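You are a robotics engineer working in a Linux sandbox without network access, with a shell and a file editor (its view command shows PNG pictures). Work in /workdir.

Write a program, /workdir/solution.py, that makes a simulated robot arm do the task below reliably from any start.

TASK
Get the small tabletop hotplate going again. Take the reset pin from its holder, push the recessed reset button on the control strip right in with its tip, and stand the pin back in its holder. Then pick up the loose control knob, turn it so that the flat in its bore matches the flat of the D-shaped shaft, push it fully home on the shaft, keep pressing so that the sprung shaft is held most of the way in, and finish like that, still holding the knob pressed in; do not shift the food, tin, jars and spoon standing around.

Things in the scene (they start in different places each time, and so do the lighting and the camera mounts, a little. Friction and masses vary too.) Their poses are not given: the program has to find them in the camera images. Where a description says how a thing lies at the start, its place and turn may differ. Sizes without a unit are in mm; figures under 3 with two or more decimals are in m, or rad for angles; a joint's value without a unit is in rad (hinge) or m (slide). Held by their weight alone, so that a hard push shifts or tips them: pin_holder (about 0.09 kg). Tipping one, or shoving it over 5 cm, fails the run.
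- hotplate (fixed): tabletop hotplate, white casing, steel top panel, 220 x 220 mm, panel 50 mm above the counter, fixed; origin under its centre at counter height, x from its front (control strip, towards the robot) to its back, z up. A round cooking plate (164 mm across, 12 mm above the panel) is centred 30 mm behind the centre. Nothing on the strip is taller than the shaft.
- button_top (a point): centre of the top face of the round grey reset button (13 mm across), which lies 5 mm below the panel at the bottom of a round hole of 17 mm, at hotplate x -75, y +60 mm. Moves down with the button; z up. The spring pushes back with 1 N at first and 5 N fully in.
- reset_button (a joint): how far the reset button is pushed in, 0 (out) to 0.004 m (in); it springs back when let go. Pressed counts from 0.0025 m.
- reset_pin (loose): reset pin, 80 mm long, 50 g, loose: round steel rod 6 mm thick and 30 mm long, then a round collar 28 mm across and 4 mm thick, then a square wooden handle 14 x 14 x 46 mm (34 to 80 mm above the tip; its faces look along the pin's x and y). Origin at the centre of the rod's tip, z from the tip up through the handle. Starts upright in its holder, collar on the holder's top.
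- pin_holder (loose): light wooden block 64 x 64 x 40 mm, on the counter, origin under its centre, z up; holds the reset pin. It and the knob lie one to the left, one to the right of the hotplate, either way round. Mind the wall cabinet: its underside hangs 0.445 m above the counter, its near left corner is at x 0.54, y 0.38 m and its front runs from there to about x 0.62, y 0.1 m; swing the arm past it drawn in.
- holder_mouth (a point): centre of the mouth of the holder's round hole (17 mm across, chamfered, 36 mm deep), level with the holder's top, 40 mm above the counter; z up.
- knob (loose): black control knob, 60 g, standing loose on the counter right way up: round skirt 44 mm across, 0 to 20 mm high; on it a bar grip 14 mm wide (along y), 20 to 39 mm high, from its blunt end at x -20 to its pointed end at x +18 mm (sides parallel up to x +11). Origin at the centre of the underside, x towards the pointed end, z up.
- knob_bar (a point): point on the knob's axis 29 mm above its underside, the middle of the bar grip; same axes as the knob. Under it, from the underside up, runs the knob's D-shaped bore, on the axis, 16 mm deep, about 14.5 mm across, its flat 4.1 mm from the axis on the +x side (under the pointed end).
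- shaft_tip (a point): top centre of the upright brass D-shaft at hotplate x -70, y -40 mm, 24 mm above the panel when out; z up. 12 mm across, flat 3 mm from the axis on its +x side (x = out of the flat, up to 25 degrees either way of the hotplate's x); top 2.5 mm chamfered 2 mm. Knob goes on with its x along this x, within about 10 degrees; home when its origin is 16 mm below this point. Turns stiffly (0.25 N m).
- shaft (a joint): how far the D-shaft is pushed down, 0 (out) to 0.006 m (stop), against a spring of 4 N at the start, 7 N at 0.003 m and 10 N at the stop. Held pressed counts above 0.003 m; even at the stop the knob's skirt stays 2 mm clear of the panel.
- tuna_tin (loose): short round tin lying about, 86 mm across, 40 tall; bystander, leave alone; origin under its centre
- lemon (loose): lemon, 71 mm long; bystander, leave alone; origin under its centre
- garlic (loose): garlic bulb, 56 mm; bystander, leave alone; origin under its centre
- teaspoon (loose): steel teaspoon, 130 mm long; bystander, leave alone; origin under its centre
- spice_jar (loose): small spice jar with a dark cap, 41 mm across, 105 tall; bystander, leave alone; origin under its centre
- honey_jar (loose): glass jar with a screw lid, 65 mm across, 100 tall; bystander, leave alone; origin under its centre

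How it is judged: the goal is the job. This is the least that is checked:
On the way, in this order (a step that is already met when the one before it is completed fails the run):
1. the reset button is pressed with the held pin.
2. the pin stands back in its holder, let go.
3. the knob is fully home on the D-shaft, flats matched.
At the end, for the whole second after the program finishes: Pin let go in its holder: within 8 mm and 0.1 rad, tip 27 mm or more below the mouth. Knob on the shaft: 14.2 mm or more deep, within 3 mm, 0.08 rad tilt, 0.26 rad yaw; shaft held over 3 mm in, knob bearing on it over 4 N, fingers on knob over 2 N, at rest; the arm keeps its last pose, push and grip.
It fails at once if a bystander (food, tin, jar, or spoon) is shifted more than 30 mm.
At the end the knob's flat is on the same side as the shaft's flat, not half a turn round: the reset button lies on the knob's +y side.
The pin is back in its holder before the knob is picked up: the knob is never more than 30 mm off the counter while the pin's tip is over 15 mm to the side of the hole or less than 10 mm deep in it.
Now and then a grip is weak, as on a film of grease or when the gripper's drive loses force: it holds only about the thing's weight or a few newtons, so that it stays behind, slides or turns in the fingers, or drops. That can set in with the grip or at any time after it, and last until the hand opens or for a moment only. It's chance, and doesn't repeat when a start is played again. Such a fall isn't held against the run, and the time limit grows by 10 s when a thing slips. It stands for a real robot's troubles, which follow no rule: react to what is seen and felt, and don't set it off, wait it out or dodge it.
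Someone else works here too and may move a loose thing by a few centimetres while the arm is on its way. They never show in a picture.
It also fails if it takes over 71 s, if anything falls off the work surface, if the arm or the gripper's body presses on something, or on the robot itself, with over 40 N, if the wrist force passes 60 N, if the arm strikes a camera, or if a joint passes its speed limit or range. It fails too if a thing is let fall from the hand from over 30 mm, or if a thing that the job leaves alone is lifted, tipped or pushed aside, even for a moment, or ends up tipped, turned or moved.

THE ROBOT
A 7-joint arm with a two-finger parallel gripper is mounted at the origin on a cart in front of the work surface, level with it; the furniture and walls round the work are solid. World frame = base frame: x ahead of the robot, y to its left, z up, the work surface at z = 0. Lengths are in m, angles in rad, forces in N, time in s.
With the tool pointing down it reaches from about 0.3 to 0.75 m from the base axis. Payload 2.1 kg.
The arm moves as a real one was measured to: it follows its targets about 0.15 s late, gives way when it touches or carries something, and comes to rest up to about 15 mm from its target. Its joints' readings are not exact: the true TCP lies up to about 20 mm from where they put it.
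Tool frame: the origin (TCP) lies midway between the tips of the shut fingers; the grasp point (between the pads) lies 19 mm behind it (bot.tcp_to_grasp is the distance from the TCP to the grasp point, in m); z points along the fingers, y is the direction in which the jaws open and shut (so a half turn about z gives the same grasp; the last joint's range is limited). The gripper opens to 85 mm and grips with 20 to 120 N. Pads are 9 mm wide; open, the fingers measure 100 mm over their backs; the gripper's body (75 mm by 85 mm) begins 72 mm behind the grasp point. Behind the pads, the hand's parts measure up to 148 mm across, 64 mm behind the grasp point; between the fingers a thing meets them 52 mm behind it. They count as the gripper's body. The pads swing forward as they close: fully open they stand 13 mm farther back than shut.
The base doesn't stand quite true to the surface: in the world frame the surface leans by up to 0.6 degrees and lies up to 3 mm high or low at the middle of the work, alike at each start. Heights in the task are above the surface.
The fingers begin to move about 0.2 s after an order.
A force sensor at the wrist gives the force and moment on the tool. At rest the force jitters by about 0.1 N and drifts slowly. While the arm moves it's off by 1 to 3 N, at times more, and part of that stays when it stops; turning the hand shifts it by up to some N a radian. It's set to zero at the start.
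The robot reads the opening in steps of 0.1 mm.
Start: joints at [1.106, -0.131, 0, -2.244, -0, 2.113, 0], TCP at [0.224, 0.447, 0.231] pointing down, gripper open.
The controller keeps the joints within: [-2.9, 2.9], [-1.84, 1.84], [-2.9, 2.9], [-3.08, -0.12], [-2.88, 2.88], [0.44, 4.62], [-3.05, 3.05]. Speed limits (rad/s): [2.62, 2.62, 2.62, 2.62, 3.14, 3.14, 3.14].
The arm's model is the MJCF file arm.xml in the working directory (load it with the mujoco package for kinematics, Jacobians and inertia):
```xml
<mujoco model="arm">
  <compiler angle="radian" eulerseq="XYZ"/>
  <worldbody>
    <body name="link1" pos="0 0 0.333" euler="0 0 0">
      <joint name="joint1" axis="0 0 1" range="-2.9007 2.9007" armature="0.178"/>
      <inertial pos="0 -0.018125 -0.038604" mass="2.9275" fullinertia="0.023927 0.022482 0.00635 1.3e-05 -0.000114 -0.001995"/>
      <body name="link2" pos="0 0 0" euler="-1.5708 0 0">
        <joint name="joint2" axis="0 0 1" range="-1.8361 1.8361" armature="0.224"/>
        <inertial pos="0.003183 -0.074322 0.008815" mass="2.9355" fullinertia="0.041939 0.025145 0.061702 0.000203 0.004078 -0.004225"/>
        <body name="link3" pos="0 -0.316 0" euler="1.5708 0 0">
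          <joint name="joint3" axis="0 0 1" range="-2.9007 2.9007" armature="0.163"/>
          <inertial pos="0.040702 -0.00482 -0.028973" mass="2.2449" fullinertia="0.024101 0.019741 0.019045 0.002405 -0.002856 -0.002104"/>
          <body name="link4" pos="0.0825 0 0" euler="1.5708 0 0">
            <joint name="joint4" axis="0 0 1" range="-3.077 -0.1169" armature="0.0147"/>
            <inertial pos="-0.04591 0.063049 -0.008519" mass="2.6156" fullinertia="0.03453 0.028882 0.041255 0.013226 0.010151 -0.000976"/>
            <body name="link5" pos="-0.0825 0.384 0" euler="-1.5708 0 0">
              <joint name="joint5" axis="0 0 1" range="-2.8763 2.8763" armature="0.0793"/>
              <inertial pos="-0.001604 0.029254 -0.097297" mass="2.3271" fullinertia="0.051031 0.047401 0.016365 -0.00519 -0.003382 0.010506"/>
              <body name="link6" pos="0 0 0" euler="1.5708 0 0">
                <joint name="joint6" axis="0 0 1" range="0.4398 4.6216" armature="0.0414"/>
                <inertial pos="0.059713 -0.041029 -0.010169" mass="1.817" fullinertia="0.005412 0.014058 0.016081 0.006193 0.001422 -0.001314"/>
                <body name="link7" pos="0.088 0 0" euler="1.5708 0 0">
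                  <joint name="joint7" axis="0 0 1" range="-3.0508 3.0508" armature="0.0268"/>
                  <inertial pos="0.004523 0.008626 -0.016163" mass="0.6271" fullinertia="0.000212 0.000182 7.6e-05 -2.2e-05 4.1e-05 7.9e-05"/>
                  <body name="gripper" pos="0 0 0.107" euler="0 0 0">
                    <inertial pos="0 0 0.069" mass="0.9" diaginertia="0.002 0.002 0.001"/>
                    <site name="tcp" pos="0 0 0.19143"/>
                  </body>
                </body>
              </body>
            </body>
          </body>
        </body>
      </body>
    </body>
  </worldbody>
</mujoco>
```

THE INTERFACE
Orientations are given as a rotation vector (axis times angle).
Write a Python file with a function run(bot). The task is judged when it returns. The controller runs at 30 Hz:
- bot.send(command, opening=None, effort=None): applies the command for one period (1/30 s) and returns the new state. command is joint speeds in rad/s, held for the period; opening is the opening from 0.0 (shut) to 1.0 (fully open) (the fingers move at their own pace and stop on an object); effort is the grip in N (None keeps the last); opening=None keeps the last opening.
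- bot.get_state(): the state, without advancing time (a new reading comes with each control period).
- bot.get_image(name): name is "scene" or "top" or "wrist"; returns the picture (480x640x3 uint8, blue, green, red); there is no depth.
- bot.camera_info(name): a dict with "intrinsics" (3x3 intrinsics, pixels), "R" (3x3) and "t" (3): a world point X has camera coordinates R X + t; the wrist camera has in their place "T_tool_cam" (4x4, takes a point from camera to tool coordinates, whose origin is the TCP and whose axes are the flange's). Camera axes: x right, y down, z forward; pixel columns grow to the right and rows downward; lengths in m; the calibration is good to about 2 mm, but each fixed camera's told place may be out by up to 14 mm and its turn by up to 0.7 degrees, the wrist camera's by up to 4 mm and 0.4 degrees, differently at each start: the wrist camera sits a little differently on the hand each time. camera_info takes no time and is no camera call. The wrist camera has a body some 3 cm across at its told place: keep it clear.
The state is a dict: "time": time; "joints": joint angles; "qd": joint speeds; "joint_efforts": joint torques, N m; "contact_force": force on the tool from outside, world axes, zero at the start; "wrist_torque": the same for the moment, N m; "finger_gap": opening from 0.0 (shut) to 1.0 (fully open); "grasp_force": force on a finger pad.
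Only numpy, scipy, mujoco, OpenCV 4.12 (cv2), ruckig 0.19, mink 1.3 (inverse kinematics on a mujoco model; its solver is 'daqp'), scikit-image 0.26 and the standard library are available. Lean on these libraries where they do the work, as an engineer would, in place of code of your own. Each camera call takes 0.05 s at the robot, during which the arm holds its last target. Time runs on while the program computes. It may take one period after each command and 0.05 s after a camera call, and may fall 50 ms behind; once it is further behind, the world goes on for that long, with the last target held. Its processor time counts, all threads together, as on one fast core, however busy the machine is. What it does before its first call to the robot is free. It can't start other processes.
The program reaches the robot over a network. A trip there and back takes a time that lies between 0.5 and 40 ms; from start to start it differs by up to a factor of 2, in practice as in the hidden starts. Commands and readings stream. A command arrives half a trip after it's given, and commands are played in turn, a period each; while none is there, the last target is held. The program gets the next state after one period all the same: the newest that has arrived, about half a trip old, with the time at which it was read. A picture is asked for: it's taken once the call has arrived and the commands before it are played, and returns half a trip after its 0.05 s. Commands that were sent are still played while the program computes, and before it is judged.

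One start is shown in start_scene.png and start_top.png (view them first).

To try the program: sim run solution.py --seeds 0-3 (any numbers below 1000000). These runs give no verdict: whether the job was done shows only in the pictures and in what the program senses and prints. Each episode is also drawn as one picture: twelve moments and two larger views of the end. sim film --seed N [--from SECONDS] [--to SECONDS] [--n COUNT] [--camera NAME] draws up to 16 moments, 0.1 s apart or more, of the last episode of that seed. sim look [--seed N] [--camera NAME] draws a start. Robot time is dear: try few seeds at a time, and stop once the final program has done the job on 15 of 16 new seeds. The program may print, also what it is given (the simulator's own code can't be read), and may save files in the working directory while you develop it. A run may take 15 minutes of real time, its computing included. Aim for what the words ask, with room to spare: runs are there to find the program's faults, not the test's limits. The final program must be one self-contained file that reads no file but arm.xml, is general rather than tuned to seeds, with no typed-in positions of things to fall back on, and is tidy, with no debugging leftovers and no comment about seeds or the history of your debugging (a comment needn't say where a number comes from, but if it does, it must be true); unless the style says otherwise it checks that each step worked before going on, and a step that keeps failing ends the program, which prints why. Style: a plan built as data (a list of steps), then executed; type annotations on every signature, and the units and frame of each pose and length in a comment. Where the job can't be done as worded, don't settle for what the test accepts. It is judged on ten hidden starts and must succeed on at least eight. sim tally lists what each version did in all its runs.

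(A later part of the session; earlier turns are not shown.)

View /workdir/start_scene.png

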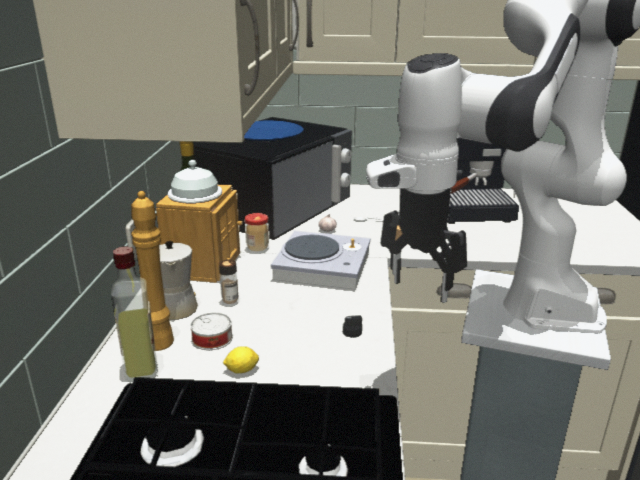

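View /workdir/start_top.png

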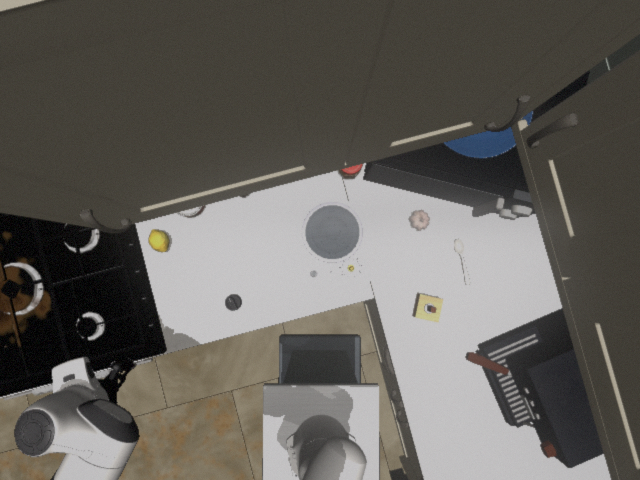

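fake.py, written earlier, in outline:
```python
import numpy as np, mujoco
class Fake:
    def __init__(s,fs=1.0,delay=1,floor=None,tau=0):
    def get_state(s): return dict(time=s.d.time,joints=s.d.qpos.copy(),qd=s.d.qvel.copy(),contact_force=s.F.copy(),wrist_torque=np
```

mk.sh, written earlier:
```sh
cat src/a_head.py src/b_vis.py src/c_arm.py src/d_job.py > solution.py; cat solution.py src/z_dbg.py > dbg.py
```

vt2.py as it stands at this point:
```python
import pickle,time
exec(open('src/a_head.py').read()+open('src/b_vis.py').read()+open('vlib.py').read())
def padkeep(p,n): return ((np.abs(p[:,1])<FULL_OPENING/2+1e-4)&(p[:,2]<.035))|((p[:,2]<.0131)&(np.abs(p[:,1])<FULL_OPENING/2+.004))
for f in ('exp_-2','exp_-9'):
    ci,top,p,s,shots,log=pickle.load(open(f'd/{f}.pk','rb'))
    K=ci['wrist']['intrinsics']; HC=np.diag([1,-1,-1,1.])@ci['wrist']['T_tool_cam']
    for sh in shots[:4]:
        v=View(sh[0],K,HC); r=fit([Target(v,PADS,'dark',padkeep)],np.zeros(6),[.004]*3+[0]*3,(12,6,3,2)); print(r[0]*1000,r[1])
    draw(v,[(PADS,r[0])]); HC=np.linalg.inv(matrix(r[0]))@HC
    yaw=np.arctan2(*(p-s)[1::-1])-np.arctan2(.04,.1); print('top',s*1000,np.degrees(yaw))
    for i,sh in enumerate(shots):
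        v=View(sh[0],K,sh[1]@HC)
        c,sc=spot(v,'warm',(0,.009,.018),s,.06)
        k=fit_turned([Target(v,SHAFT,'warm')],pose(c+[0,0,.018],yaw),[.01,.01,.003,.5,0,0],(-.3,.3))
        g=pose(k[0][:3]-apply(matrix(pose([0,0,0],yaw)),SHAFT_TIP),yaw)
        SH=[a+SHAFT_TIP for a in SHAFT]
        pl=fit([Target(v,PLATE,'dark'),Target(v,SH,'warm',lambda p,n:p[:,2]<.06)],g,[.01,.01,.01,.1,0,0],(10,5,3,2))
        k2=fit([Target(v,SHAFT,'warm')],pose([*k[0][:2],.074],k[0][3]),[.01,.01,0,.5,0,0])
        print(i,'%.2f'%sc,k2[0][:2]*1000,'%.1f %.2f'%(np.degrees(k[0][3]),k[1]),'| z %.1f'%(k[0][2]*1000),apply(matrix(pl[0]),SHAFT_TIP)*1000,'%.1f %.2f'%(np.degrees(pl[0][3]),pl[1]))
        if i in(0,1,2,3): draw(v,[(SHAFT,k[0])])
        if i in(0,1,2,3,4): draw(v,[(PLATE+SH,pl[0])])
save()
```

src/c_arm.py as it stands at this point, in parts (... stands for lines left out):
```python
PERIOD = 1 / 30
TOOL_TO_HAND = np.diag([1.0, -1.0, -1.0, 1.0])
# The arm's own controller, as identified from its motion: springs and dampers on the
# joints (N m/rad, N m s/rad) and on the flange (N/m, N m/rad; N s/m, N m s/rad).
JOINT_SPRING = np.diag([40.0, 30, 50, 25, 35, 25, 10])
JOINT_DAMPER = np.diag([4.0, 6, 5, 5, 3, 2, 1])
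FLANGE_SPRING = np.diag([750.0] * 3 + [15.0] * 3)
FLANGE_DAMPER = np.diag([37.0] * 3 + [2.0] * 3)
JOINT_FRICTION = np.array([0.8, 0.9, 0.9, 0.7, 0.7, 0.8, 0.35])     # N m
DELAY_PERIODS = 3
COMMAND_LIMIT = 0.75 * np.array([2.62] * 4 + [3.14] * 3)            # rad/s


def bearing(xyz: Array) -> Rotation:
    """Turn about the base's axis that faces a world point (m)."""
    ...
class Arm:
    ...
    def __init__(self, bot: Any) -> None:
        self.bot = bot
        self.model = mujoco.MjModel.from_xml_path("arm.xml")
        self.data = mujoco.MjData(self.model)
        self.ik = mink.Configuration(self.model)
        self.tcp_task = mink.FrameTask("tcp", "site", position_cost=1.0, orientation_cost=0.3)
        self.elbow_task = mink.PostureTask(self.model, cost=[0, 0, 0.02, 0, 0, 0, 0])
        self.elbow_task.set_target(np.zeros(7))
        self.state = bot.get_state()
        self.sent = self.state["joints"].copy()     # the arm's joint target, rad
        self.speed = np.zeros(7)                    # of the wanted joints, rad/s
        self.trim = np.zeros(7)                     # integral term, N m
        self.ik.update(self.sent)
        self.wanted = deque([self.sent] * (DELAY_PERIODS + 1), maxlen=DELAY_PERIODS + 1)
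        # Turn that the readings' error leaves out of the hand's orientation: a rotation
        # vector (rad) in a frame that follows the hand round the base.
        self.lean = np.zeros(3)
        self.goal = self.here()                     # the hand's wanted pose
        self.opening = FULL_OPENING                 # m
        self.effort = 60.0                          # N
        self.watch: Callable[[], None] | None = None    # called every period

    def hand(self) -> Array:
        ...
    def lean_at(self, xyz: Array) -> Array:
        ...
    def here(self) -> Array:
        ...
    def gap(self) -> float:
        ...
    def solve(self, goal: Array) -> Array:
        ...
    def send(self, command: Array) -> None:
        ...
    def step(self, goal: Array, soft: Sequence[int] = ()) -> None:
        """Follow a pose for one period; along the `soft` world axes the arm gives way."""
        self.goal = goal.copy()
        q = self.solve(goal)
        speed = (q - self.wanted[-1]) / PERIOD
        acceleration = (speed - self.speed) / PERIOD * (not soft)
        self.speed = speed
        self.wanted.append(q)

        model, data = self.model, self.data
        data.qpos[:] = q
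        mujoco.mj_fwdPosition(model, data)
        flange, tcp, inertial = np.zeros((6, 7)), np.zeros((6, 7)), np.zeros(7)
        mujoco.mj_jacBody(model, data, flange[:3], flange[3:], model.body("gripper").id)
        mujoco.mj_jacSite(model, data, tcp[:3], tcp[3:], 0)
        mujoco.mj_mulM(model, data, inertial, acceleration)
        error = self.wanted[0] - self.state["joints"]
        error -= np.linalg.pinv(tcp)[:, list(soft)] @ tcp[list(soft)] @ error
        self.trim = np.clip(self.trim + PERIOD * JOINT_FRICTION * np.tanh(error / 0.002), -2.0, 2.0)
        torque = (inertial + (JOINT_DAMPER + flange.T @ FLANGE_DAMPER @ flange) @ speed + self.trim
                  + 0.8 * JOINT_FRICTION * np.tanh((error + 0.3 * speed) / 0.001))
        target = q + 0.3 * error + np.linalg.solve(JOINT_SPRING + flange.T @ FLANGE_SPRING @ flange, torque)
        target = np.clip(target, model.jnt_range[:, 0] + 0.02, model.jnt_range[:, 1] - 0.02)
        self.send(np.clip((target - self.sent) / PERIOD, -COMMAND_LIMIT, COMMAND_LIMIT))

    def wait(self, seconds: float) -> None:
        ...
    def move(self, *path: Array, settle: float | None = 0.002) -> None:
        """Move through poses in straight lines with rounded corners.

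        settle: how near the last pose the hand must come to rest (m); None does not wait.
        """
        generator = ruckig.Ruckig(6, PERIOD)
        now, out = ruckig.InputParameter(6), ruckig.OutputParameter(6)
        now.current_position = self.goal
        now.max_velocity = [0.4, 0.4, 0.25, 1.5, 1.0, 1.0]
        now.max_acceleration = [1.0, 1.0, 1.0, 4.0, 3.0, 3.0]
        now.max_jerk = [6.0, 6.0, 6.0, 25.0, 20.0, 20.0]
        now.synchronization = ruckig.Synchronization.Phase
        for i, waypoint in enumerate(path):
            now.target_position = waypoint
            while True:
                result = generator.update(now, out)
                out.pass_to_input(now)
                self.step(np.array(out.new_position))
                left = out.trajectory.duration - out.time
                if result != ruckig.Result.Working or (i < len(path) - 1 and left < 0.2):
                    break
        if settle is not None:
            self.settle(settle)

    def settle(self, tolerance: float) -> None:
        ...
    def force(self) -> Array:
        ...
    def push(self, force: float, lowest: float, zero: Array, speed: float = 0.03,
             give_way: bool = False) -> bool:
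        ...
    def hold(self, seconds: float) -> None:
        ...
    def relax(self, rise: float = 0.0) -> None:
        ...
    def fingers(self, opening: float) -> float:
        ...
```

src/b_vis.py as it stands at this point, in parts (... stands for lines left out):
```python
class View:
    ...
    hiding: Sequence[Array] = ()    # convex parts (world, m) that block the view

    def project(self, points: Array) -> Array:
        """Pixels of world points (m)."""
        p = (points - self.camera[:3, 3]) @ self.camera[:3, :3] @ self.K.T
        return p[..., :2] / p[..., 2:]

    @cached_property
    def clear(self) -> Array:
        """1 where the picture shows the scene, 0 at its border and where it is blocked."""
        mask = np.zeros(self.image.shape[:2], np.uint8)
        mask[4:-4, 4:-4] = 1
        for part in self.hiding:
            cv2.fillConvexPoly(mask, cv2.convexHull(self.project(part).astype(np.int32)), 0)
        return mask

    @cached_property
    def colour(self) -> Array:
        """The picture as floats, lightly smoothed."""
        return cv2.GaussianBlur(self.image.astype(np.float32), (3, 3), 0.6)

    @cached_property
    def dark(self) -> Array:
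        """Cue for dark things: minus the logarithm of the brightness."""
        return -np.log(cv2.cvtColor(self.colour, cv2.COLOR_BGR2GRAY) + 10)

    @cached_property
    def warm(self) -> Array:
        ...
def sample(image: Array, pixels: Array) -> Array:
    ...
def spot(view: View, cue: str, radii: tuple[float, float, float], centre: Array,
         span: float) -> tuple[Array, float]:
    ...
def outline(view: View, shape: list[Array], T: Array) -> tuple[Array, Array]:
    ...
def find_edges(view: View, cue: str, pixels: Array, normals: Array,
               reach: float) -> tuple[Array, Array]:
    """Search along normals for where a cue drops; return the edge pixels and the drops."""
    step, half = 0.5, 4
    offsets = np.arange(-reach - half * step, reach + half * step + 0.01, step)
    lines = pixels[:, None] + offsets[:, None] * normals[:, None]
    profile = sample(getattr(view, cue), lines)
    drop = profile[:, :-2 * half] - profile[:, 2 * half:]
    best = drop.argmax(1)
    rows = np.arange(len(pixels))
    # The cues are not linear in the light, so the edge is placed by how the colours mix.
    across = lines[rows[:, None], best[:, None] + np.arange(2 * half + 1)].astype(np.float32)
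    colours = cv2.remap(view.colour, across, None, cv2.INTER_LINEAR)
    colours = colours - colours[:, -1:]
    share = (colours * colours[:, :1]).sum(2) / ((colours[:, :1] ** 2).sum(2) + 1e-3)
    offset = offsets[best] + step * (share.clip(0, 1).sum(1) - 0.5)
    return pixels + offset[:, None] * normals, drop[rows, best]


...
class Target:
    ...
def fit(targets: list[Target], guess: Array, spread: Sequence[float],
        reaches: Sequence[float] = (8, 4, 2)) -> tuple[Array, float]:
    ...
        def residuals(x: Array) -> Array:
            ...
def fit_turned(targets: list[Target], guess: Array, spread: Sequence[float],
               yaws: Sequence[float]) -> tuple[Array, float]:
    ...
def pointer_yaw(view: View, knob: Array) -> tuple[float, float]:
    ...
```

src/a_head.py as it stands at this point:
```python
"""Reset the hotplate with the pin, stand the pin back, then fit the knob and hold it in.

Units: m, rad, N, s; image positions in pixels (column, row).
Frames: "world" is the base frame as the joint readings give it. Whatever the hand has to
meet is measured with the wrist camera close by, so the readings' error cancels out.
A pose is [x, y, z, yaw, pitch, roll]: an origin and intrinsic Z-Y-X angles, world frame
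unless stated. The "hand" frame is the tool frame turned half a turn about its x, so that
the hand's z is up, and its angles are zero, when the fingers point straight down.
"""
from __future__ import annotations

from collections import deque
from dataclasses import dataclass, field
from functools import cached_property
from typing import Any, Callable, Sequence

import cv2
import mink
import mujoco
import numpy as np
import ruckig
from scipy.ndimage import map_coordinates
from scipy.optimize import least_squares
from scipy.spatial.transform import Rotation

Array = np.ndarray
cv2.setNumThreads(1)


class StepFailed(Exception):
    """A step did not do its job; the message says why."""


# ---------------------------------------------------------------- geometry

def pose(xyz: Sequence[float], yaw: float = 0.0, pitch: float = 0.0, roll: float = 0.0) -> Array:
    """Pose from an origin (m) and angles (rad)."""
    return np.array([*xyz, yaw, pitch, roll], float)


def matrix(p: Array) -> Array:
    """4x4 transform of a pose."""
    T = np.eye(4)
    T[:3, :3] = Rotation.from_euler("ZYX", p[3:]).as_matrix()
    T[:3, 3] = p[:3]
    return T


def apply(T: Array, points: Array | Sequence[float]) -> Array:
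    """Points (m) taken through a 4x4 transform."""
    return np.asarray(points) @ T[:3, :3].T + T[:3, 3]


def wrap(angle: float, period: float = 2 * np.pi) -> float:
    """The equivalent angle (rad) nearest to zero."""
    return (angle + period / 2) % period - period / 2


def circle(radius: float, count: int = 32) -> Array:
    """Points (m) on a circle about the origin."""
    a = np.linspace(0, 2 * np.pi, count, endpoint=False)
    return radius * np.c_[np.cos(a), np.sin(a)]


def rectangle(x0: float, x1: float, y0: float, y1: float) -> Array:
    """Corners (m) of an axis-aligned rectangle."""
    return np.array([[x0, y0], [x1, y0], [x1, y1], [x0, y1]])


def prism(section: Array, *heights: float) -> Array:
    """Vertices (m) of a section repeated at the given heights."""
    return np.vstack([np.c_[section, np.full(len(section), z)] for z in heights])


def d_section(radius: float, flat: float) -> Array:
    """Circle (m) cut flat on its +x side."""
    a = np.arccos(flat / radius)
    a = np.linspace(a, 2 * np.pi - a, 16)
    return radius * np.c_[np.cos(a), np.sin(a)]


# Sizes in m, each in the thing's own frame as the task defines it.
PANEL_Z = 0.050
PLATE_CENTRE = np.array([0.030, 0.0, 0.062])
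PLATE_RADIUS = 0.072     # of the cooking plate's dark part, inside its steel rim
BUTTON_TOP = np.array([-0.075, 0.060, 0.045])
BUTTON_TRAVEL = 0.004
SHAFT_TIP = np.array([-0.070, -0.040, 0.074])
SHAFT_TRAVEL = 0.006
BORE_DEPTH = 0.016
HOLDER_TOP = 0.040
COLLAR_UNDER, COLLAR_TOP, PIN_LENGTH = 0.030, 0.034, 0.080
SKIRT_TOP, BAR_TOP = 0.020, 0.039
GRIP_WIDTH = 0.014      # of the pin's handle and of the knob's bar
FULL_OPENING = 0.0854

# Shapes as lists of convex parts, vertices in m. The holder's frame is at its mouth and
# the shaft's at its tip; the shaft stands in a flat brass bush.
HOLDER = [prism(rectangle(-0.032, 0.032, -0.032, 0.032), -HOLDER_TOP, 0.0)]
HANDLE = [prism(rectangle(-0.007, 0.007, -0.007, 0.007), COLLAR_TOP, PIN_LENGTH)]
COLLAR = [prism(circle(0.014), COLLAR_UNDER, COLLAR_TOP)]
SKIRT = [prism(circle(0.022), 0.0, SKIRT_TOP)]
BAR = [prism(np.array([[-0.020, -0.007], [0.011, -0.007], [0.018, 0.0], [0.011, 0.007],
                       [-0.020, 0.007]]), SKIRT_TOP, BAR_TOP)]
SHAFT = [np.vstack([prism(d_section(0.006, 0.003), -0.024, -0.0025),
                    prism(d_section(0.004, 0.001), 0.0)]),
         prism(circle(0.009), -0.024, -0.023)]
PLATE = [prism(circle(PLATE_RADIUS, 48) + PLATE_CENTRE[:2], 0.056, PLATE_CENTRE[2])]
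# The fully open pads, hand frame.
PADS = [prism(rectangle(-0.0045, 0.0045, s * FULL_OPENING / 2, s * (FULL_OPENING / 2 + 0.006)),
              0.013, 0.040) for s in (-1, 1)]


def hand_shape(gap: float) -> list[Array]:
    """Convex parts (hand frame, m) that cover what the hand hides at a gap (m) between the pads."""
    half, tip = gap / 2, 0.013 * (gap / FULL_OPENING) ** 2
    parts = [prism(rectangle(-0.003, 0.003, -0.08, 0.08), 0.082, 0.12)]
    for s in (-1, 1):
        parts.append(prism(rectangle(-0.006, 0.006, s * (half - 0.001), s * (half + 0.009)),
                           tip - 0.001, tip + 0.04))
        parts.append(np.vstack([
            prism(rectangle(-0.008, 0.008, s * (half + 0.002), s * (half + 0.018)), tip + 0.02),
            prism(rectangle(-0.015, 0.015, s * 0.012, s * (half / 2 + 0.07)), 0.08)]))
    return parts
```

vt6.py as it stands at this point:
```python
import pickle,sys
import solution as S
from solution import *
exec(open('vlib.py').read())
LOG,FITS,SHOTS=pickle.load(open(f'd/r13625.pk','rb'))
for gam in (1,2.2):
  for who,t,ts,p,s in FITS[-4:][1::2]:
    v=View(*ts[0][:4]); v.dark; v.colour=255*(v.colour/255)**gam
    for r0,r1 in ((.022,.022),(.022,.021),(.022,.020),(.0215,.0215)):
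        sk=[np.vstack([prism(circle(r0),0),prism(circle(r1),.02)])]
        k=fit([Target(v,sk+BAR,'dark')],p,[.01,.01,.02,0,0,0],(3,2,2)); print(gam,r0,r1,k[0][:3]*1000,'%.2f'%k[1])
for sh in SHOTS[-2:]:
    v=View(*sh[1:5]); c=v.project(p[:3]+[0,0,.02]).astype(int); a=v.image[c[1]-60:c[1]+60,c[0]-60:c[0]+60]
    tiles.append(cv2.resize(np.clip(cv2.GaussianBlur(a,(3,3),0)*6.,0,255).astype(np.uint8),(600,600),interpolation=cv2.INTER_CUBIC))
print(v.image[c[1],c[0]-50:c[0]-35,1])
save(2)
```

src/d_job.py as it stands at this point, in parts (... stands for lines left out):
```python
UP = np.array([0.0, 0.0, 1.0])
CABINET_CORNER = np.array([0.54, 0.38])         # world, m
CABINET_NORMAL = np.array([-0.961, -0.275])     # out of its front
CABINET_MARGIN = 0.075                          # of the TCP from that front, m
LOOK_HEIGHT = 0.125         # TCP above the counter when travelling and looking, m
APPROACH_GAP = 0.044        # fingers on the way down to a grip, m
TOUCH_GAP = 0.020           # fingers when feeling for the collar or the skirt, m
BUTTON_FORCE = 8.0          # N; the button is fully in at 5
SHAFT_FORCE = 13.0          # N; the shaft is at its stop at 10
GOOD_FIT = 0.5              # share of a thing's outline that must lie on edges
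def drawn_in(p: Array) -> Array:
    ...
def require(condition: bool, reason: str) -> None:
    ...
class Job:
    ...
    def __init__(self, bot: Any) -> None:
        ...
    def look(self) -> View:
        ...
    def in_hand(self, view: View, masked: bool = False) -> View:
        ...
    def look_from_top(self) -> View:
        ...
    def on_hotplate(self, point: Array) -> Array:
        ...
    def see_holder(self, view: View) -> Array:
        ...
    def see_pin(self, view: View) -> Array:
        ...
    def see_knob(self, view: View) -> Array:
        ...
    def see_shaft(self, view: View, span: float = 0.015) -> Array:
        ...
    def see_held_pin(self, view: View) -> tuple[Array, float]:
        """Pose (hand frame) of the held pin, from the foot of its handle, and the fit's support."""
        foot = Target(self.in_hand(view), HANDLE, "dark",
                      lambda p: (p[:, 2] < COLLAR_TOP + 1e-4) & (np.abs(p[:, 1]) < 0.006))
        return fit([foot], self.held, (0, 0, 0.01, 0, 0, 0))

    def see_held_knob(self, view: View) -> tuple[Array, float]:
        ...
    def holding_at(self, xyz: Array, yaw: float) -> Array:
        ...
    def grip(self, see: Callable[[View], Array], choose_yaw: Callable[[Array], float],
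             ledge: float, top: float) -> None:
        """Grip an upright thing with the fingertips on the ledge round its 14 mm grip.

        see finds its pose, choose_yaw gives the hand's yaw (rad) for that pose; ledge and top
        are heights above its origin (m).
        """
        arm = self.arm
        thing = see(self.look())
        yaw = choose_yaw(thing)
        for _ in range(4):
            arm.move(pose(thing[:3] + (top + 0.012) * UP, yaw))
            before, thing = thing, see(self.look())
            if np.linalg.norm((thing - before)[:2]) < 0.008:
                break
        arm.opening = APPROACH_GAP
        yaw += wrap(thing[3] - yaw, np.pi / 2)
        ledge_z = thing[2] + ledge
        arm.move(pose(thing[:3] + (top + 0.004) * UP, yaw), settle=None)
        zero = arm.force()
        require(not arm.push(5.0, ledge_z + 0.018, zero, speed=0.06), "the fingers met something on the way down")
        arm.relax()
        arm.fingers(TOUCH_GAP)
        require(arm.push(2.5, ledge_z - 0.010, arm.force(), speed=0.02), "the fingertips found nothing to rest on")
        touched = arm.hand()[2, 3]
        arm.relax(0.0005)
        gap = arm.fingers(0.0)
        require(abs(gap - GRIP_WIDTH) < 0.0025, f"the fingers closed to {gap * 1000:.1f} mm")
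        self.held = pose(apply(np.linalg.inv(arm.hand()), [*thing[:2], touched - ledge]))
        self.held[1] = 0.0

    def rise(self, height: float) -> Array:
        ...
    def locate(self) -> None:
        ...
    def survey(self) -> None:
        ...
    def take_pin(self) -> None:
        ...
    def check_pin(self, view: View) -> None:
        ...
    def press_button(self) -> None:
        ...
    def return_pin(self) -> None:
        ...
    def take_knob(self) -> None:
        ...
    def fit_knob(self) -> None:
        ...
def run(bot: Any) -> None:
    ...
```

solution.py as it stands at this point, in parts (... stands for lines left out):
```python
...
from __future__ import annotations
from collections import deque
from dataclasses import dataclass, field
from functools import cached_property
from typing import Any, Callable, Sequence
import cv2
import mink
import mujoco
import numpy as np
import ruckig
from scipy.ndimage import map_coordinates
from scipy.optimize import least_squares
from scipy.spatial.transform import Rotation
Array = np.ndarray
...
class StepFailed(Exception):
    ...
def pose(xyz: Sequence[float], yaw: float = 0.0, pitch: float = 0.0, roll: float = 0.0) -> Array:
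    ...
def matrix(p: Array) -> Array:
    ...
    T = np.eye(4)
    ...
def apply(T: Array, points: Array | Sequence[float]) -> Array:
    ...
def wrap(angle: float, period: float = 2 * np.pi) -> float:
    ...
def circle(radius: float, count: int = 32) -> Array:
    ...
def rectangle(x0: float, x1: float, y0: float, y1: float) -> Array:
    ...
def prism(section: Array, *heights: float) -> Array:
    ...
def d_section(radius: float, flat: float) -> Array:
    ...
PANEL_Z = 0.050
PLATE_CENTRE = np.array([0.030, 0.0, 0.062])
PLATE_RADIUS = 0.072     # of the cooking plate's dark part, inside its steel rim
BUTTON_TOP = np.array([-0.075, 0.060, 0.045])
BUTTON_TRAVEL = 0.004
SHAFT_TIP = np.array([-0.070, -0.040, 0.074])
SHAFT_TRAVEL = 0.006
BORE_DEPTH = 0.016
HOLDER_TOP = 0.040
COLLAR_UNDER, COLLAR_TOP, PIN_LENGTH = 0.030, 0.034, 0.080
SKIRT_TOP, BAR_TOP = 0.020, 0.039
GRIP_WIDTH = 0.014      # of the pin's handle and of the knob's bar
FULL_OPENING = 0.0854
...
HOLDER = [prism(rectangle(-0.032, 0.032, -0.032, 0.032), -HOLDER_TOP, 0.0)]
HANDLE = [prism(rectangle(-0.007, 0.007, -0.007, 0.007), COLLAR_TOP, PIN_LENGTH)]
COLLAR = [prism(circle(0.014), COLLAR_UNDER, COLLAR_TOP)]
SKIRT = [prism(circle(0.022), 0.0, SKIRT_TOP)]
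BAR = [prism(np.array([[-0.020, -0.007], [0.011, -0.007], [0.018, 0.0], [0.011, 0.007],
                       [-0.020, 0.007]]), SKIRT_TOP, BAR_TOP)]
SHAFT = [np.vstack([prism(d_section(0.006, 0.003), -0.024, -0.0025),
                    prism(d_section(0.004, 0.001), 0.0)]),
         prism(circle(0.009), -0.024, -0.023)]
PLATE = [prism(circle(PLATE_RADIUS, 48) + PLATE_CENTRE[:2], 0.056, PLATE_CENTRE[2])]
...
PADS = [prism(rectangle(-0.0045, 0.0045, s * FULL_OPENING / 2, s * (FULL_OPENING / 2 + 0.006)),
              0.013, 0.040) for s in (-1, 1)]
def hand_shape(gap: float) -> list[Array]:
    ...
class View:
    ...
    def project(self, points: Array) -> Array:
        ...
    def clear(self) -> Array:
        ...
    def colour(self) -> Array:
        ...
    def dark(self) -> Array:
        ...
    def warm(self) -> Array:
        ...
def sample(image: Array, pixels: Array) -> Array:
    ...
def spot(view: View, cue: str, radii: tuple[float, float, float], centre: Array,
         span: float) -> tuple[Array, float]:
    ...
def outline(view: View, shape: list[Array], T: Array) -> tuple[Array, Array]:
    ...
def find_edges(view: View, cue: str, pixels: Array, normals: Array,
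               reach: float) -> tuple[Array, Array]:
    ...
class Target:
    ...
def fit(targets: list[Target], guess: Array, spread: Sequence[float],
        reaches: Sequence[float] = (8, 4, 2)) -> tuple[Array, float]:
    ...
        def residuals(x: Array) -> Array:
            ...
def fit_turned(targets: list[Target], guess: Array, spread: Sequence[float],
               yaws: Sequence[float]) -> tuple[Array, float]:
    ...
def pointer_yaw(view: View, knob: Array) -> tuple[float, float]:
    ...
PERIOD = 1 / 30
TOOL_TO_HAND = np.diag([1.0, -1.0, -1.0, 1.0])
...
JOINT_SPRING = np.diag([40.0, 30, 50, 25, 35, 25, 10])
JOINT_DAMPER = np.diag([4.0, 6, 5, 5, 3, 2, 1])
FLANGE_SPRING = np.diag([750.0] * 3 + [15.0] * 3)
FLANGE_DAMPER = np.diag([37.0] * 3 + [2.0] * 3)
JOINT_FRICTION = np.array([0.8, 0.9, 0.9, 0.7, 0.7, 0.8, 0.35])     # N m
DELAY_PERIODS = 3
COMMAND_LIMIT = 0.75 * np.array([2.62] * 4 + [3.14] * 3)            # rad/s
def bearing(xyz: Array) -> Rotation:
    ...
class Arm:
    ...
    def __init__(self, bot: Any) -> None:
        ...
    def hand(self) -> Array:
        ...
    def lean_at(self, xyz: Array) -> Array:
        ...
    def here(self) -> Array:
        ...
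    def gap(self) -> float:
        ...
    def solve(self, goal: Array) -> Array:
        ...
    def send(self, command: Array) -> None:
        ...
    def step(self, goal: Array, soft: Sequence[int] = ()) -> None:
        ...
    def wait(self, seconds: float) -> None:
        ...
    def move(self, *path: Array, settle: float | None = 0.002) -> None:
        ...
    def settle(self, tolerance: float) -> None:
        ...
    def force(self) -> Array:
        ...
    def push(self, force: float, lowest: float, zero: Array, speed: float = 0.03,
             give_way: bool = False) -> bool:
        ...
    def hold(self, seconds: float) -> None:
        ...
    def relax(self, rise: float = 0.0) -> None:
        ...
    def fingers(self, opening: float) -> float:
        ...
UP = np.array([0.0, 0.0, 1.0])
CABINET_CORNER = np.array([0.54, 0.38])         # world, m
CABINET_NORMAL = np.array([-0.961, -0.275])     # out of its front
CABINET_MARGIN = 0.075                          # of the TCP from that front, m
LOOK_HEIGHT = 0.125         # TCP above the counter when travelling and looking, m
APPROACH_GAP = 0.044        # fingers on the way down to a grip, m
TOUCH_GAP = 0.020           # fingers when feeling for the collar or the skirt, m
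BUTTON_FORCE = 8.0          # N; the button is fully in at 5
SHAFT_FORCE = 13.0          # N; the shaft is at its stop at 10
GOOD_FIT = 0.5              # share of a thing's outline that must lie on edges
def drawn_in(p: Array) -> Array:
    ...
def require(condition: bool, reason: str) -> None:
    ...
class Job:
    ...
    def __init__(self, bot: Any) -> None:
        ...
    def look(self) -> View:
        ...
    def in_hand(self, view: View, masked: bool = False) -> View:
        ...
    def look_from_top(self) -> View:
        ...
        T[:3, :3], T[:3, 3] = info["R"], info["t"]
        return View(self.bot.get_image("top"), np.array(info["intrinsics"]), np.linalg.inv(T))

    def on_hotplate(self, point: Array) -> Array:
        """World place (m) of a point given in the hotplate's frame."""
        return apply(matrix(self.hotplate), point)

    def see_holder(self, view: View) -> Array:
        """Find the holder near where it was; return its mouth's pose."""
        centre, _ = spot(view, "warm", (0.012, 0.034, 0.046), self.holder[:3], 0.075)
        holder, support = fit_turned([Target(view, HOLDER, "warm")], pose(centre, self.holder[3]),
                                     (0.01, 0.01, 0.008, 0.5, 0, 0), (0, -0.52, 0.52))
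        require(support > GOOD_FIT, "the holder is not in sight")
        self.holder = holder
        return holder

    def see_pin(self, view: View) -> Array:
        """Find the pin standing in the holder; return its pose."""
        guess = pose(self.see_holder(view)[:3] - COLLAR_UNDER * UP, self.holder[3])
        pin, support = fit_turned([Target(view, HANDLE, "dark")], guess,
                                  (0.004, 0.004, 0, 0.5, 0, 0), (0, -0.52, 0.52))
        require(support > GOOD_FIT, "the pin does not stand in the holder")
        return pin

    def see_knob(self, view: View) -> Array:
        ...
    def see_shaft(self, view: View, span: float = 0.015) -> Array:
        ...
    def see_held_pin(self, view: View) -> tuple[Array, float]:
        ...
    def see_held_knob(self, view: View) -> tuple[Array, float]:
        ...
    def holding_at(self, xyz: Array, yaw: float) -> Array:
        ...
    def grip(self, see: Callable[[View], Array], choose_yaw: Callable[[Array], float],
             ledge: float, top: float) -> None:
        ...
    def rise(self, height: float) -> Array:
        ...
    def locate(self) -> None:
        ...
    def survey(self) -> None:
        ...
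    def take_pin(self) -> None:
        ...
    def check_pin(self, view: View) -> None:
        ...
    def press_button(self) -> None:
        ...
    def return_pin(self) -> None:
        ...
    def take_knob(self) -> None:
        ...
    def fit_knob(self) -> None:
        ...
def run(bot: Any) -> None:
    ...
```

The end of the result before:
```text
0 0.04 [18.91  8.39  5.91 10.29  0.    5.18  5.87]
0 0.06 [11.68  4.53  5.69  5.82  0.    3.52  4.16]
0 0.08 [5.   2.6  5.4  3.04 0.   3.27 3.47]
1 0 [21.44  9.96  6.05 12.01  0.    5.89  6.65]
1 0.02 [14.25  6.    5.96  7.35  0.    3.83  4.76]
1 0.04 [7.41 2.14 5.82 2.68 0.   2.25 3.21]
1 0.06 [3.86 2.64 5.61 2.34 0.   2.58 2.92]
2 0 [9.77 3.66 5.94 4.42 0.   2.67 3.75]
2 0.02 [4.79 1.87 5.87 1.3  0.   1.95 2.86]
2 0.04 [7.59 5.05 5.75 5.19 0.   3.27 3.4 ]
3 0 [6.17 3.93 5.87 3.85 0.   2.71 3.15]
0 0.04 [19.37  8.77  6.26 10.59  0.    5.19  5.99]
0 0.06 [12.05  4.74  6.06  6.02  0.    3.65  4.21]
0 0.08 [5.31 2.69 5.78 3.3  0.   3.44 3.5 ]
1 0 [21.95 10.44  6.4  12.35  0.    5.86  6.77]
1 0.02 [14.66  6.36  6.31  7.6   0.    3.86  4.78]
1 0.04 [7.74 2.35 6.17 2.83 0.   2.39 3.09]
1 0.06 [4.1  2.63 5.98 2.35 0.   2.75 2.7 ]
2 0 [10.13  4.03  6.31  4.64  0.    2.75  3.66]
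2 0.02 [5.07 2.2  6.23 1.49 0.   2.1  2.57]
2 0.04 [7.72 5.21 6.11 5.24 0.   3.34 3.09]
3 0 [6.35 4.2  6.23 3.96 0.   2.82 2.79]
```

```bash
cd /workdir; cat > tune2.py <<'E'
import numpy as np, itertools
from fake import Fake
src=open('src/a_head.py').read()+open('src/c_arm.py').read()
src=src.replace("[0.8, 0.9, 0.9, 0.7, 0.7, 0.8, 0.35]","[1.0, 1.5, 0.85, 0.72, 0.92, 0.85, 0.38]").replace("self.trim = np.zeros(7) ","self.trim = np.array([0,-1.1,0,.25,0,.13,0])")
def trial(KP,RATE,FF,E0,W,AC,dl,tau,fs,verbose=False):
    s=src.replace("q + 0.3 * error",f"q + {KP} * error").replace("PERIOD * JOINT_FRICTION",f"{RATE}*PERIOD * JOINT_FRICTION").replace("0.8 * JOINT_FRICTION * np.tanh((error + 0.3 * speed) / 0.001)",f"{FF} * JOINT_FRICTION * np.tanh((error + {W} * speed) / {E0})").replace("[6.0, 6.0, 6.0,",f"[{AC}]*3+[")
    G={'__name__':'__main__'}; exec(s,G); pose=G['pose']
    f=Fake(fs,dl,tau=tau); a=G['Arm'](f); L=[]; a.watch=lambda: L.append(a.hand()[:3,3]); lat=[]; ov=[]; st=[]
    for (x,y,yaw) in ((.48,.02,.2),(.42,-.1,-.3),(.51,.05,0)):
        a.move(pose([x+.026,y,.12],yaw)); L.clear(); a.move(pose([x,y,.108],yaw),settle=.001); ov.append(.108-np.array(L)[:,2].min()); st.append(np.linalg.norm(L[-1]-[x,y,.108]))
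        z=a.force(); L.clear(); a.push(5,.085,z,speed=.02); A=np.array(L); lat.append(np.linalg.norm(A[(A[:,2]<.104)][:,:2]-[x,y],axis=1).max()); a.relax()
        if verbose: print((A[::3]-[x,y,.108]).T*1000)
        a.move(pose([x,y,.15],yaw)); L.clear(); a.move(pose([x,y,.11],yaw)); ov.append(.11-np.array(L)[:,2].min())
    return np.r_[np.array([np.mean(lat),np.max(lat),np.mean(ov),np.mean(st)])*1000,f.d.time]
if __name__=='__main__':
  np.set_printoptions(precision=2,suppress=True,linewidth=200)
  from multiprocessing import Pool
  P=list(itertools.product((0,.3),(.4,1),(.75,.9,1),(.001,.002),(.3,1.),(3,6)))
  def g(p): return np.mean([trial(*p,*c) for c in((2,.02,1),(2,.035,.9),(2,.01,1.1))],0)
  with Pool(4) as pool: R=pool.map(g,P)
  S=sorted(zip(R,P),key=lambda a:a[0][0]+a[0][1]+.3*a[0][2]+.2*a[0][4])
  for r,p in S[:14]: print(p,r)
  print(g((.3,1,.55,.001,.3,6)))
  trial(*S[0][1],2,.02,1,True)
E
time python tune2.py
```

```text
(0.3, 0.4, 1, 0.001, 0.3, 3) [ 0.57  0.7   0.98  0.68 18.5 ]
(0, 0.4, 1, 0.001, 0.3, 3) [ 0.62  0.76  0.74  0.71 18.41]
(0, 0.4, 1, 0.001, 1.0, 3) [ 0.66  0.78  0.75  0.7  18.27]
(0, 0.4, 1, 0.001, 0.3, 6) [ 0.71  0.84  1.31  0.78 16.87]
(0.3, 0.4, 1, 0.001, 1.0, 3) [ 0.61  0.75  0.95  0.73 18.44]
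(0, 0.4, 1, 0.001, 1.0, 6) [ 0.7   0.84  1.38  0.77 16.9 ]
(0, 0.4, 0.9, 0.001, 0.3, 6) [ 0.76  1.01  1.12  0.95 16.71]
(0, 0.4, 0.9, 0.001, 1.0, 6) [ 0.8   1.    1.1   0.97 16.71]
(0.3, 0.4, 0.9, 0.001, 1.0, 3) [ 0.7   0.97  0.8   0.76 17.99]
(0.3, 0.4, 0.9, 0.001, 0.3, 3) [ 0.69  0.95  0.78  0.8  18.24]
(0.3, 0.4, 1, 0.001, 1.0, 6) [ 0.55  0.7   1.98  0.72 18.36]
(0.3, 0.4, 0.9, 0.001, 0.3, 6) [ 0.64  0.85  1.85  0.8  17.54]
(0.3, 0.4, 1, 0.002, 1.0, 3) [ 0.72  0.89  0.94  0.78 18.34]
(0.3, 0.4, 0.9, 0.001, 1.0, 6) [ 0.66  0.83  1.96  0.84 17.41]
[ 1.91  3.53  2.14  0.86 18.48]
[[ -0.07  -0.11  -0.28  -0.44  -0.34  -0.06   0.15   0.17   0.08   0.02  -0.     0.01   0.03]
 [ -0.59  -0.59  -0.6   -0.61  -0.6   -0.57  -0.51  -0.48  -0.49  -0.49  -0.49  -0.48  -0.44]
 [ -0.38  -0.41  -1.62  -4.24  -6.98  -9.34 -11.39 -13.34 -15.26 -17.18 -19.1  -21.07 -23.07]]
[[ -0.21  -0.25  -0.25  -0.39  -0.33  -0.06   0.14   0.15   0.06  -0.01  -0.04  -0.04  -0.04]
 [ -0.28  -0.27  -0.27  -0.24  -0.25  -0.31  -0.36  -0.37  -0.34  -0.33  -0.32  -0.32  -0.32]
 [ -0.36  -0.4   -1.69  -4.36  -7.1   -9.44 -11.49 -13.46 -15.39 -17.28 -19.17 -21.11 -23.11]]
[[  0.05  -0.01  -0.27  -0.41  -0.27  -0.     0.17   0.16   0.06  -0.02  -0.04  -0.02   0.  ]
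 [  0.44   0.43   0.41   0.39   0.4    0.43   0.45   0.45   0.44   0.43   0.43   0.41   0.37]
 [ -0.32  -0.36  -1.65  -4.29  -7.03  -9.36 -11.37 -13.29 -15.19 -17.1  -19.04 -21.01 -23.02]]

real	1m6.645s
user	4m12.045s
sys	0m0.351s
```

```bash
cd /workdir; python - <<'E'
def sub(f,*ps):
    s=open(f).read()
    for a,b in ps:
        assert a in s,a
        s=s.replace(a,b)
    open(f,'w').write(s)
sub('src/c_arm.py',("[0.8, 0.9, 0.9, 0.7, 0.7, 0.8, 0.35])     # N m","[1.0, 1.5, 0.85, 0.72, 0.92, 0.85, 0.38])  # N m\nGRAVITY_TRIM = np.array([0.0, -1.1, 0.0, 0.25, 0.0, 0.13, 0.0])     # N m, left to carry at work"),
 ("self.trim = np.zeros(7)                     #","self.trim = GRAVITY_TRIM                    #"),
 ("self.trim = np.clip(self.trim + PERIOD * JOINT_FRICTION * np.tanh(error / 0.002), -2.0, 2.0)","self.trim = np.clip(self.trim + 0.5 * PERIOD * JOINT_FRICTION * np.tanh(error / 0.002),\n                            GRAVITY_TRIM - JOINT_FRICTION, GRAVITY_TRIM + JOINT_FRICTION)"),
 ("0.8 * JOINT_FRICTION","0.95 * JOINT_FRICTION"),("[6.0, 6.0, 6.0,","[4.0, 4.0, 4.0,"))
sub('src/b_vis.py',('''    @cached_property
    def dark(''','''    @cached_property
    def light(self) -> Array:
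        """The picture with its gamma undone."""
        return cv2.LUT(self.image, (255 * np.linspace(0, 1, 256) ** 2.2).astype(np.float32))

    @cached_property
    def dark('''),("cv2.remap(view.colour, across","cv2.remap(view.light, across"))
sub('src/a_head.py',("circle(0.022), 0.0","circle(0.022, 16), 0.0"))
E
sh mk.sh; cat > vt7.py <<'E'
import pickle,sys
from solution import *
exec(open('vlib.py').read())
LOG,FITS,SHOTS=pickle.load(open(f'd/r13625.pk','rb'))
for who,t,ts,p,s in FITS:
    v=View(*ts[0][:4]); r=None
    if who=='survey' and t<2:
        r=fit([Target(v,PADS,'dark',lambda p:((np.abs(p[:, 1]) < FULL_OPENING / 2 + np.where(p[:, 2] < 0.0131, 0.004, 1e-4)) & (p[:, 2] < 0.035)))],p,[.004]*3+[0]*3,(3,2))
    elif who=='survey' and p[4]:
        for R in (.072,.0725,.073):
          for zb in (.054,.056,.058):
            r=fit([Target(v,[prism(circle(R,48)+PLATE_CENTRE[:2],zb,.062)],'dark'),Target(v,ts[1][4],'warm',lambda p:p[:,2]<.06)],p,[.01,.01,.01,.05,.03,.03],(4,3,2)); print(R,zb,r[0]*1000,'%.2f'%r[1])
    elif who=='see_holder': r=fit([Target(v,HOLDER,'warm')],p,[.01,.01,.01,.5,0,0],(3,2))
    elif who=='see_knob' and p[3]: r=fit([Target(v,SKIRT+BAR,'dark')],p,[.01,.01,.01,.5,0,0],(3,2))
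    elif who=='see_pin':
        for w,z0,z1 in ((.007,.034,.08),(.007,.036,.08),(.007,.037,.08),(.0065,.036,.079)):
            r=fit([Target(v,[prism(rectangle(-w,w,-w,w),z0,z1)],'dark')],p,[.01,.01,0,.5,0,0],(3,2,2)); print('  ',w,z0,z1,r[0]*1000,'%.2f'%r[1])
    if r: print(who,p*1000,r[0]*1000,'%.2f'%r[1])
E
python vt7.py
```

```text
survey [ 1.6 -3.1  2.1  0.   0.   0. ] [ 2.  -3.1  1.2  0.   0.   0. ] 0.85
0.072 0.054 [579.6  58.1   5.9 166.1  -2.7 -28.9] 0.94
0.072 0.056 [580.2  58.    5.1 170.1 -14.5 -33. ] 0.95
0.072 0.058 [580.8  57.9   4.4 173.3 -26.  -35.5] 0.96
0.0725 0.054 [578.5  60.1   7.8 166.7   8.9   3.5] 0.90
0.0725 0.056 [579.4  58.5   5.6 167.6   0.4 -24.6] 0.93
0.0725 0.058 [580.3  57.7   4.1 170.3 -10.8 -36.6] 0.96
0.073 0.054 [577.8  61.9   9.3 166.4  16.1  39.5] 0.75
0.073 0.056 [578.6  60.    6.9 166.1  11.4   5.8] 0.80
0.073 0.058 [579.4  57.4   4.  163.3   9.8 -39. ] 0.81
survey [580.3  58.1   4.8 170.9 -14.4 -29.7] [579.4  57.4   4.  163.3   9.8 -39. ] 0.81
see_holder [444.3 229.9  46.   17.2   0.    0. ] [444.  229.9  46.9  17.7   0.    0. ] 0.99
   0.007 0.034 0.08 [ 444.   229.5   16.  -196.6    0.     0. ] 0.77
   0.007 0.036 0.08 [ 444.1  229.5   16.  -195.4    0.     0. ] 0.91
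   0.007 0.037 0.08 [ 444.   229.5   16.  -196.8    0.     0. ] 0.91
   0.0065 0.036 0.079 [ 444.6  229.4   16.  -284.     0.     0. ] 0.70
see_pin [ 443.8  229.5   16.  -166.8    0.     0. ] [ 444.6  229.4   16.  -284.     0.     0. ] 0.70
see_holder [443.7 230.2  46.5  19.2   0.    0. ] [443.5 230.2  47.1  18.9   0.    0. ] 1.00
   0.007 0.034 0.08 [ 443.6  230.    16.5 -248.     0.     0. ] 0.74
   0.007 0.036 0.08 [ 443.7  230.    16.5 -247.2    0.     0. ] 0.87
   0.007 0.037 0.08 [ 443.5  230.    16.5 -247.3    0.     0. ] 0.89
   0.0065 0.036 0.079 [ 444.2  229.6   16.5 -145.9    0.     0. ] 0.65
see_pin [ 443.4  230.1   16.5 -281.2    0.     0. ] [ 444.2  229.6   16.5 -145.9    0.     0. ] 0.65
see_holder [443.9 230.2  47.1  19.8   0.    0. ] [443.7 230.3  47.8  20.2   0.    0. ] 0.87
see_holder [443.4 230.2  46.6  21.8   0.    0. ] [443.2 230.3  47.3  22.2   0.    0. ] 0.94
see_holder [444.  230.3  46.8  17.8   0.    0. ] [443.8 230.4  47.6  17.7   0.    0. ] 0.96
   0.007 0.034 0.08 [ 445.4  230.    16.8 -304.1    0.     0. ] 0.74
   0.007 0.036 0.08 [ 445.3  230.1   16.8 -299.1    0.     0. ] 0.84
   0.007 0.037 0.08 [ 445.2  230.1   16.8 -297.4    0.     0. ] 0.88
   0.0065 0.036 0.079 [ 445.8  229.7   16.8 -198.2    0.     0. ] 0.67
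see_pin [ 445.2  230.2   16.8 -343.1    0.     0. ] [ 445.8  229.7   16.8 -198.2    0.     0. ] 0.67
see_knob [ 446.3 -286.    -1.6 -244.3    0.     0. ] [ 444.7 -285.5    4.  -230.3    0.     0. ] 0.98
see_knob [ 446.  -286.3    0.8 -244.3    0.     0. ] [ 444.5 -285.6    4.9 -244.5    0.     0. ] 0.95
```

```bash
cd /workdir; cat > ed.py <<'E'
def sub(f,*ps):
    s=open(f).read()
    for a,b in ps:
        assert a in s,a
        s=s.replace(a,b)
    open(f,'w').write(s)
E
python - <<'E'
from ed import sub
sub('src/a_head.py',("circle(0.022, 16), 0.0","circle(0.0218, 16), 0.0"),("0.007), COLLAR_TOP, PIN_LENGTH)]","0.007), HANDLE_FOOT, PIN_LENGTH)]"),("[:2], 0.056,","[:2], 0.057,"),
 ("SKIRT_TOP, BAR_TOP =","HANDLE_FOOT = 0.0365    # where the handle's dark wood begins\nSKIRT_TOP, BAR_TOP ="))
sub('src/d_job.py',("p[:, 2] < COLLAR_TOP + 1e-4","p[:, 2] < HANDLE_FOOT + 1e-4"),("arm.relax(0.0005)","arm.relax(0.0015)"),("abs(gap - GRIP_WIDTH) < 0.0025","0.008 < gap < GRIP_WIDTH + 0.002"),("ledge_z + 0.018","ledge_z + 0.016"),
("        arm.relax(0.0015)","        print('touch %.1f' % ((touched - ledge_z) * 1000))\n        arm.relax(0.0015)"))
E
sh mk.sh; sim run dbg.py --seeds 1-6
```

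```text
seed 1: ran (34.28 s, 0.22 s of it while the program computed)
  peaks (forces smoothed over 0.04 s; joint_speed as a share of its limit): {'wrist_N': 13.01, 'joint_speed': 0.42}
  printed:
    locate 0.0
    survey 4.2
    touch -0.3
    take_pin 10.5
    button True 1.5 mm
    press_button 14.7
    holder -0.6 mm
    return_pin 21.0
    touch 1.8
    take_knob 27.2
    knob True 3.9 mm [-1.9 -0.5 12.9]
    fit_knob 33.0
    tag 13625 lean [32.  24.8  0. ] hotplate [577.   62.7   5.7 172.2] shaft 6 knob [ 443.7 -284.7    7.2] -16 holder [442.1 230.5  48.8]
seed 2: ran (19.27 s, 0.22 s of it while the program computed)
  peaks (forces smoothed over 0.04 s; joint_speed as a share of its limit): {'wrist_N': 8.63, 'joint_speed': 0.44}
  printed:
    locate 0.0
    survey 4.5
    touch 0.5
    take_pin 11.2
    button True 4.0 mm
    press_button 15.7
    Traceback (most recent call last):
      File "/workdir/dbg.py", line 585, in see_holder
        require(support > GOOD_FIT, "the holder is not in sight")
        ~~~~~~~^^^^^^^^^^^^^^^^^^^^^^^^^^^^^^^^^^^^^^^^^^^^^^^^^^
      File "/workdir/dbg.py", line 536, in require
        raise StepFailed(reason)
    program.StepFailed: the holder is not in sight
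    tag 57622 lean [20.7 36.   0. ] hotplate [ 536.4  -66.3    3.2 -170.2] shaft -2 knob [ 369.7 -265.8    3.2] 0 holder [376.6 316.8  47.9]
seed 3: ran (19.0 s, 0.24 s of it while the program computed)
  peaks (forces smoothed over 0.04 s; joint_speed as a share of its limit): {'wrist_N': 7.86, 'joint_speed': 0.44}; upsets: ['knob was moved 25 mm at 1.8 s']
  printed:
    locate 0.0
    survey 4.6
    touch 0.3
    take_pin 11.2
    button True 3.1 mm
    press_button 15.6
    Traceback (most recent call last):
      File "/workdir/dbg.py", line 585, in see_holder
        require(support > GOOD_FIT, "the holder is not in sight")
        ~~~~~~~^^^^^^^^^^^^^^^^^^^^^^^^^^^^^^^^^^^^^^^^^^^^^^^^^^
      File "/workdir/dbg.py", line 536, in require
        raise StepFailed(reason)
    program.StepFailed: the holder is not in sight
    tag 57401 lean [28.8 30.9  0. ] hotplate [514.6 -26.7   4.1  26.6] shaft 4 knob [ 463.3 -337.2    4.1] 0 holder [383.3 272.2  47.9]
seed 4: ran (14.63 s, 0.18 s of it while the program computed)
  peaks (forces smoothed over 0.04 s; joint_speed as a share of its limit): {'wrist_N': 3.99, 'joint_speed': 0.43}
  printed:
    locate 0.0
    survey 4.4
    touch 1.6
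    take_pin 11.2
    Traceback (most recent call last):
      File "/workdir/dbg.py", line 735, in check_pin
        require(support > GOOD_FIT and abs(seen[2] - self.held_seen[2]) < 0.002, "the pin slipped")
        ~~~~~~~^^^^^^^^^^^^^^^^^^^^^^^^^^^^^^^^^^^^^^^^^^^^^^^^^^^^^^^^^^^^^^^^^^^^^^^^^^^^^^^^^^^^
      File "/workdir/dbg.py", line 536, in require
        raise StepFailed(reason)
    program.StepFailed: the pin slipped
    tag 11756 lean [ 29.  -21.5   0. ] hotplate [ 552.2  -23.3    3.1 -173.3] shaft 8 knob [ 505.  -290.2    3.1] 0 holder [423.  300.3  46.8]
seed 5: ran (36.13 s, 0.17 s of it while the program computed)
  peaks (forces smoothed over 0.04 s; joint_speed as a share of its limit): {'wrist_N': 15.38, 'joint_speed': 0.5}
  printed:
    locate 0.0
    survey 4.3
    touch 0.3
    take_pin 10.7
    button True 4.3 mm
    press_button 15.5
    holder 0.7 mm
    return_pin 22.2
    touch 2.6
    take_knob 28.8
    knob True 4.6 mm [-1.6  0.  13.7]
    fit_knob 34.8
    tag 69566 lean [17.6 41.9  0. ] hotplate [539.9  52.    2.9 -91.7] shaft 1 knob [382.7 324.3   6. ] -42 holder [ 425.  -276.1   49. ]
seed 6: ran (35.76 s, 0.23 s of it while the program computed)
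  peaks (forces smoothed over 0.04 s; joint_speed as a share of its limit): {'wrist_N': 13.17, 'joint_speed': 0.43}
  printed:
    locate 0.0
    survey 4.4
    touch -0.1
    take_pin 10.8
    button True 3.6 mm
    press_button 15.5
    holder -0.2 mm
    return_pin 22.3
    touch 2.2
    take_knob 28.7
    knob True 5.9 mm [-0.1  0.2 10.3]
    Traceback (most recent call last):
      File "/workdir/dbg.py", line 807, in fit_knob
        require(pushed and short < 0.005, "the knob did not go home")
        ~~~~~~~^^^^^^^^^^^^^^^^^^^^^^^^^^^^^^^^^^^^^^^^^^^^^^^^^^^^^^
      File "/workdir/dbg.py", line 536, in require
        raise StepFailed(reason)
    program.StepFailed: the knob did not go home
    tag 15387 lean [43.3 36.1  0. ] hotplate [549.6 -18.9   3.6 -53.3] shaft -16 knob [475.9 303.9   6.2] -18 holder [ 461.8 -320.    49.8]
seed 1 drawn, picture: /workdir/pics/film_12_1.png
seed 2 drawn, picture: /workdir/pics/film_12_2.png
seed 3 drawn, picture: /workdir/pics/film_12_3.png
seed 4 drawn, picture: /workdir/pics/film_12_4.png
seed 5 drawn, picture: /workdir/pics/film_12_5.png
seed 6 drawn, picture: /workdir/pics/film_12_6.png
6 run
```

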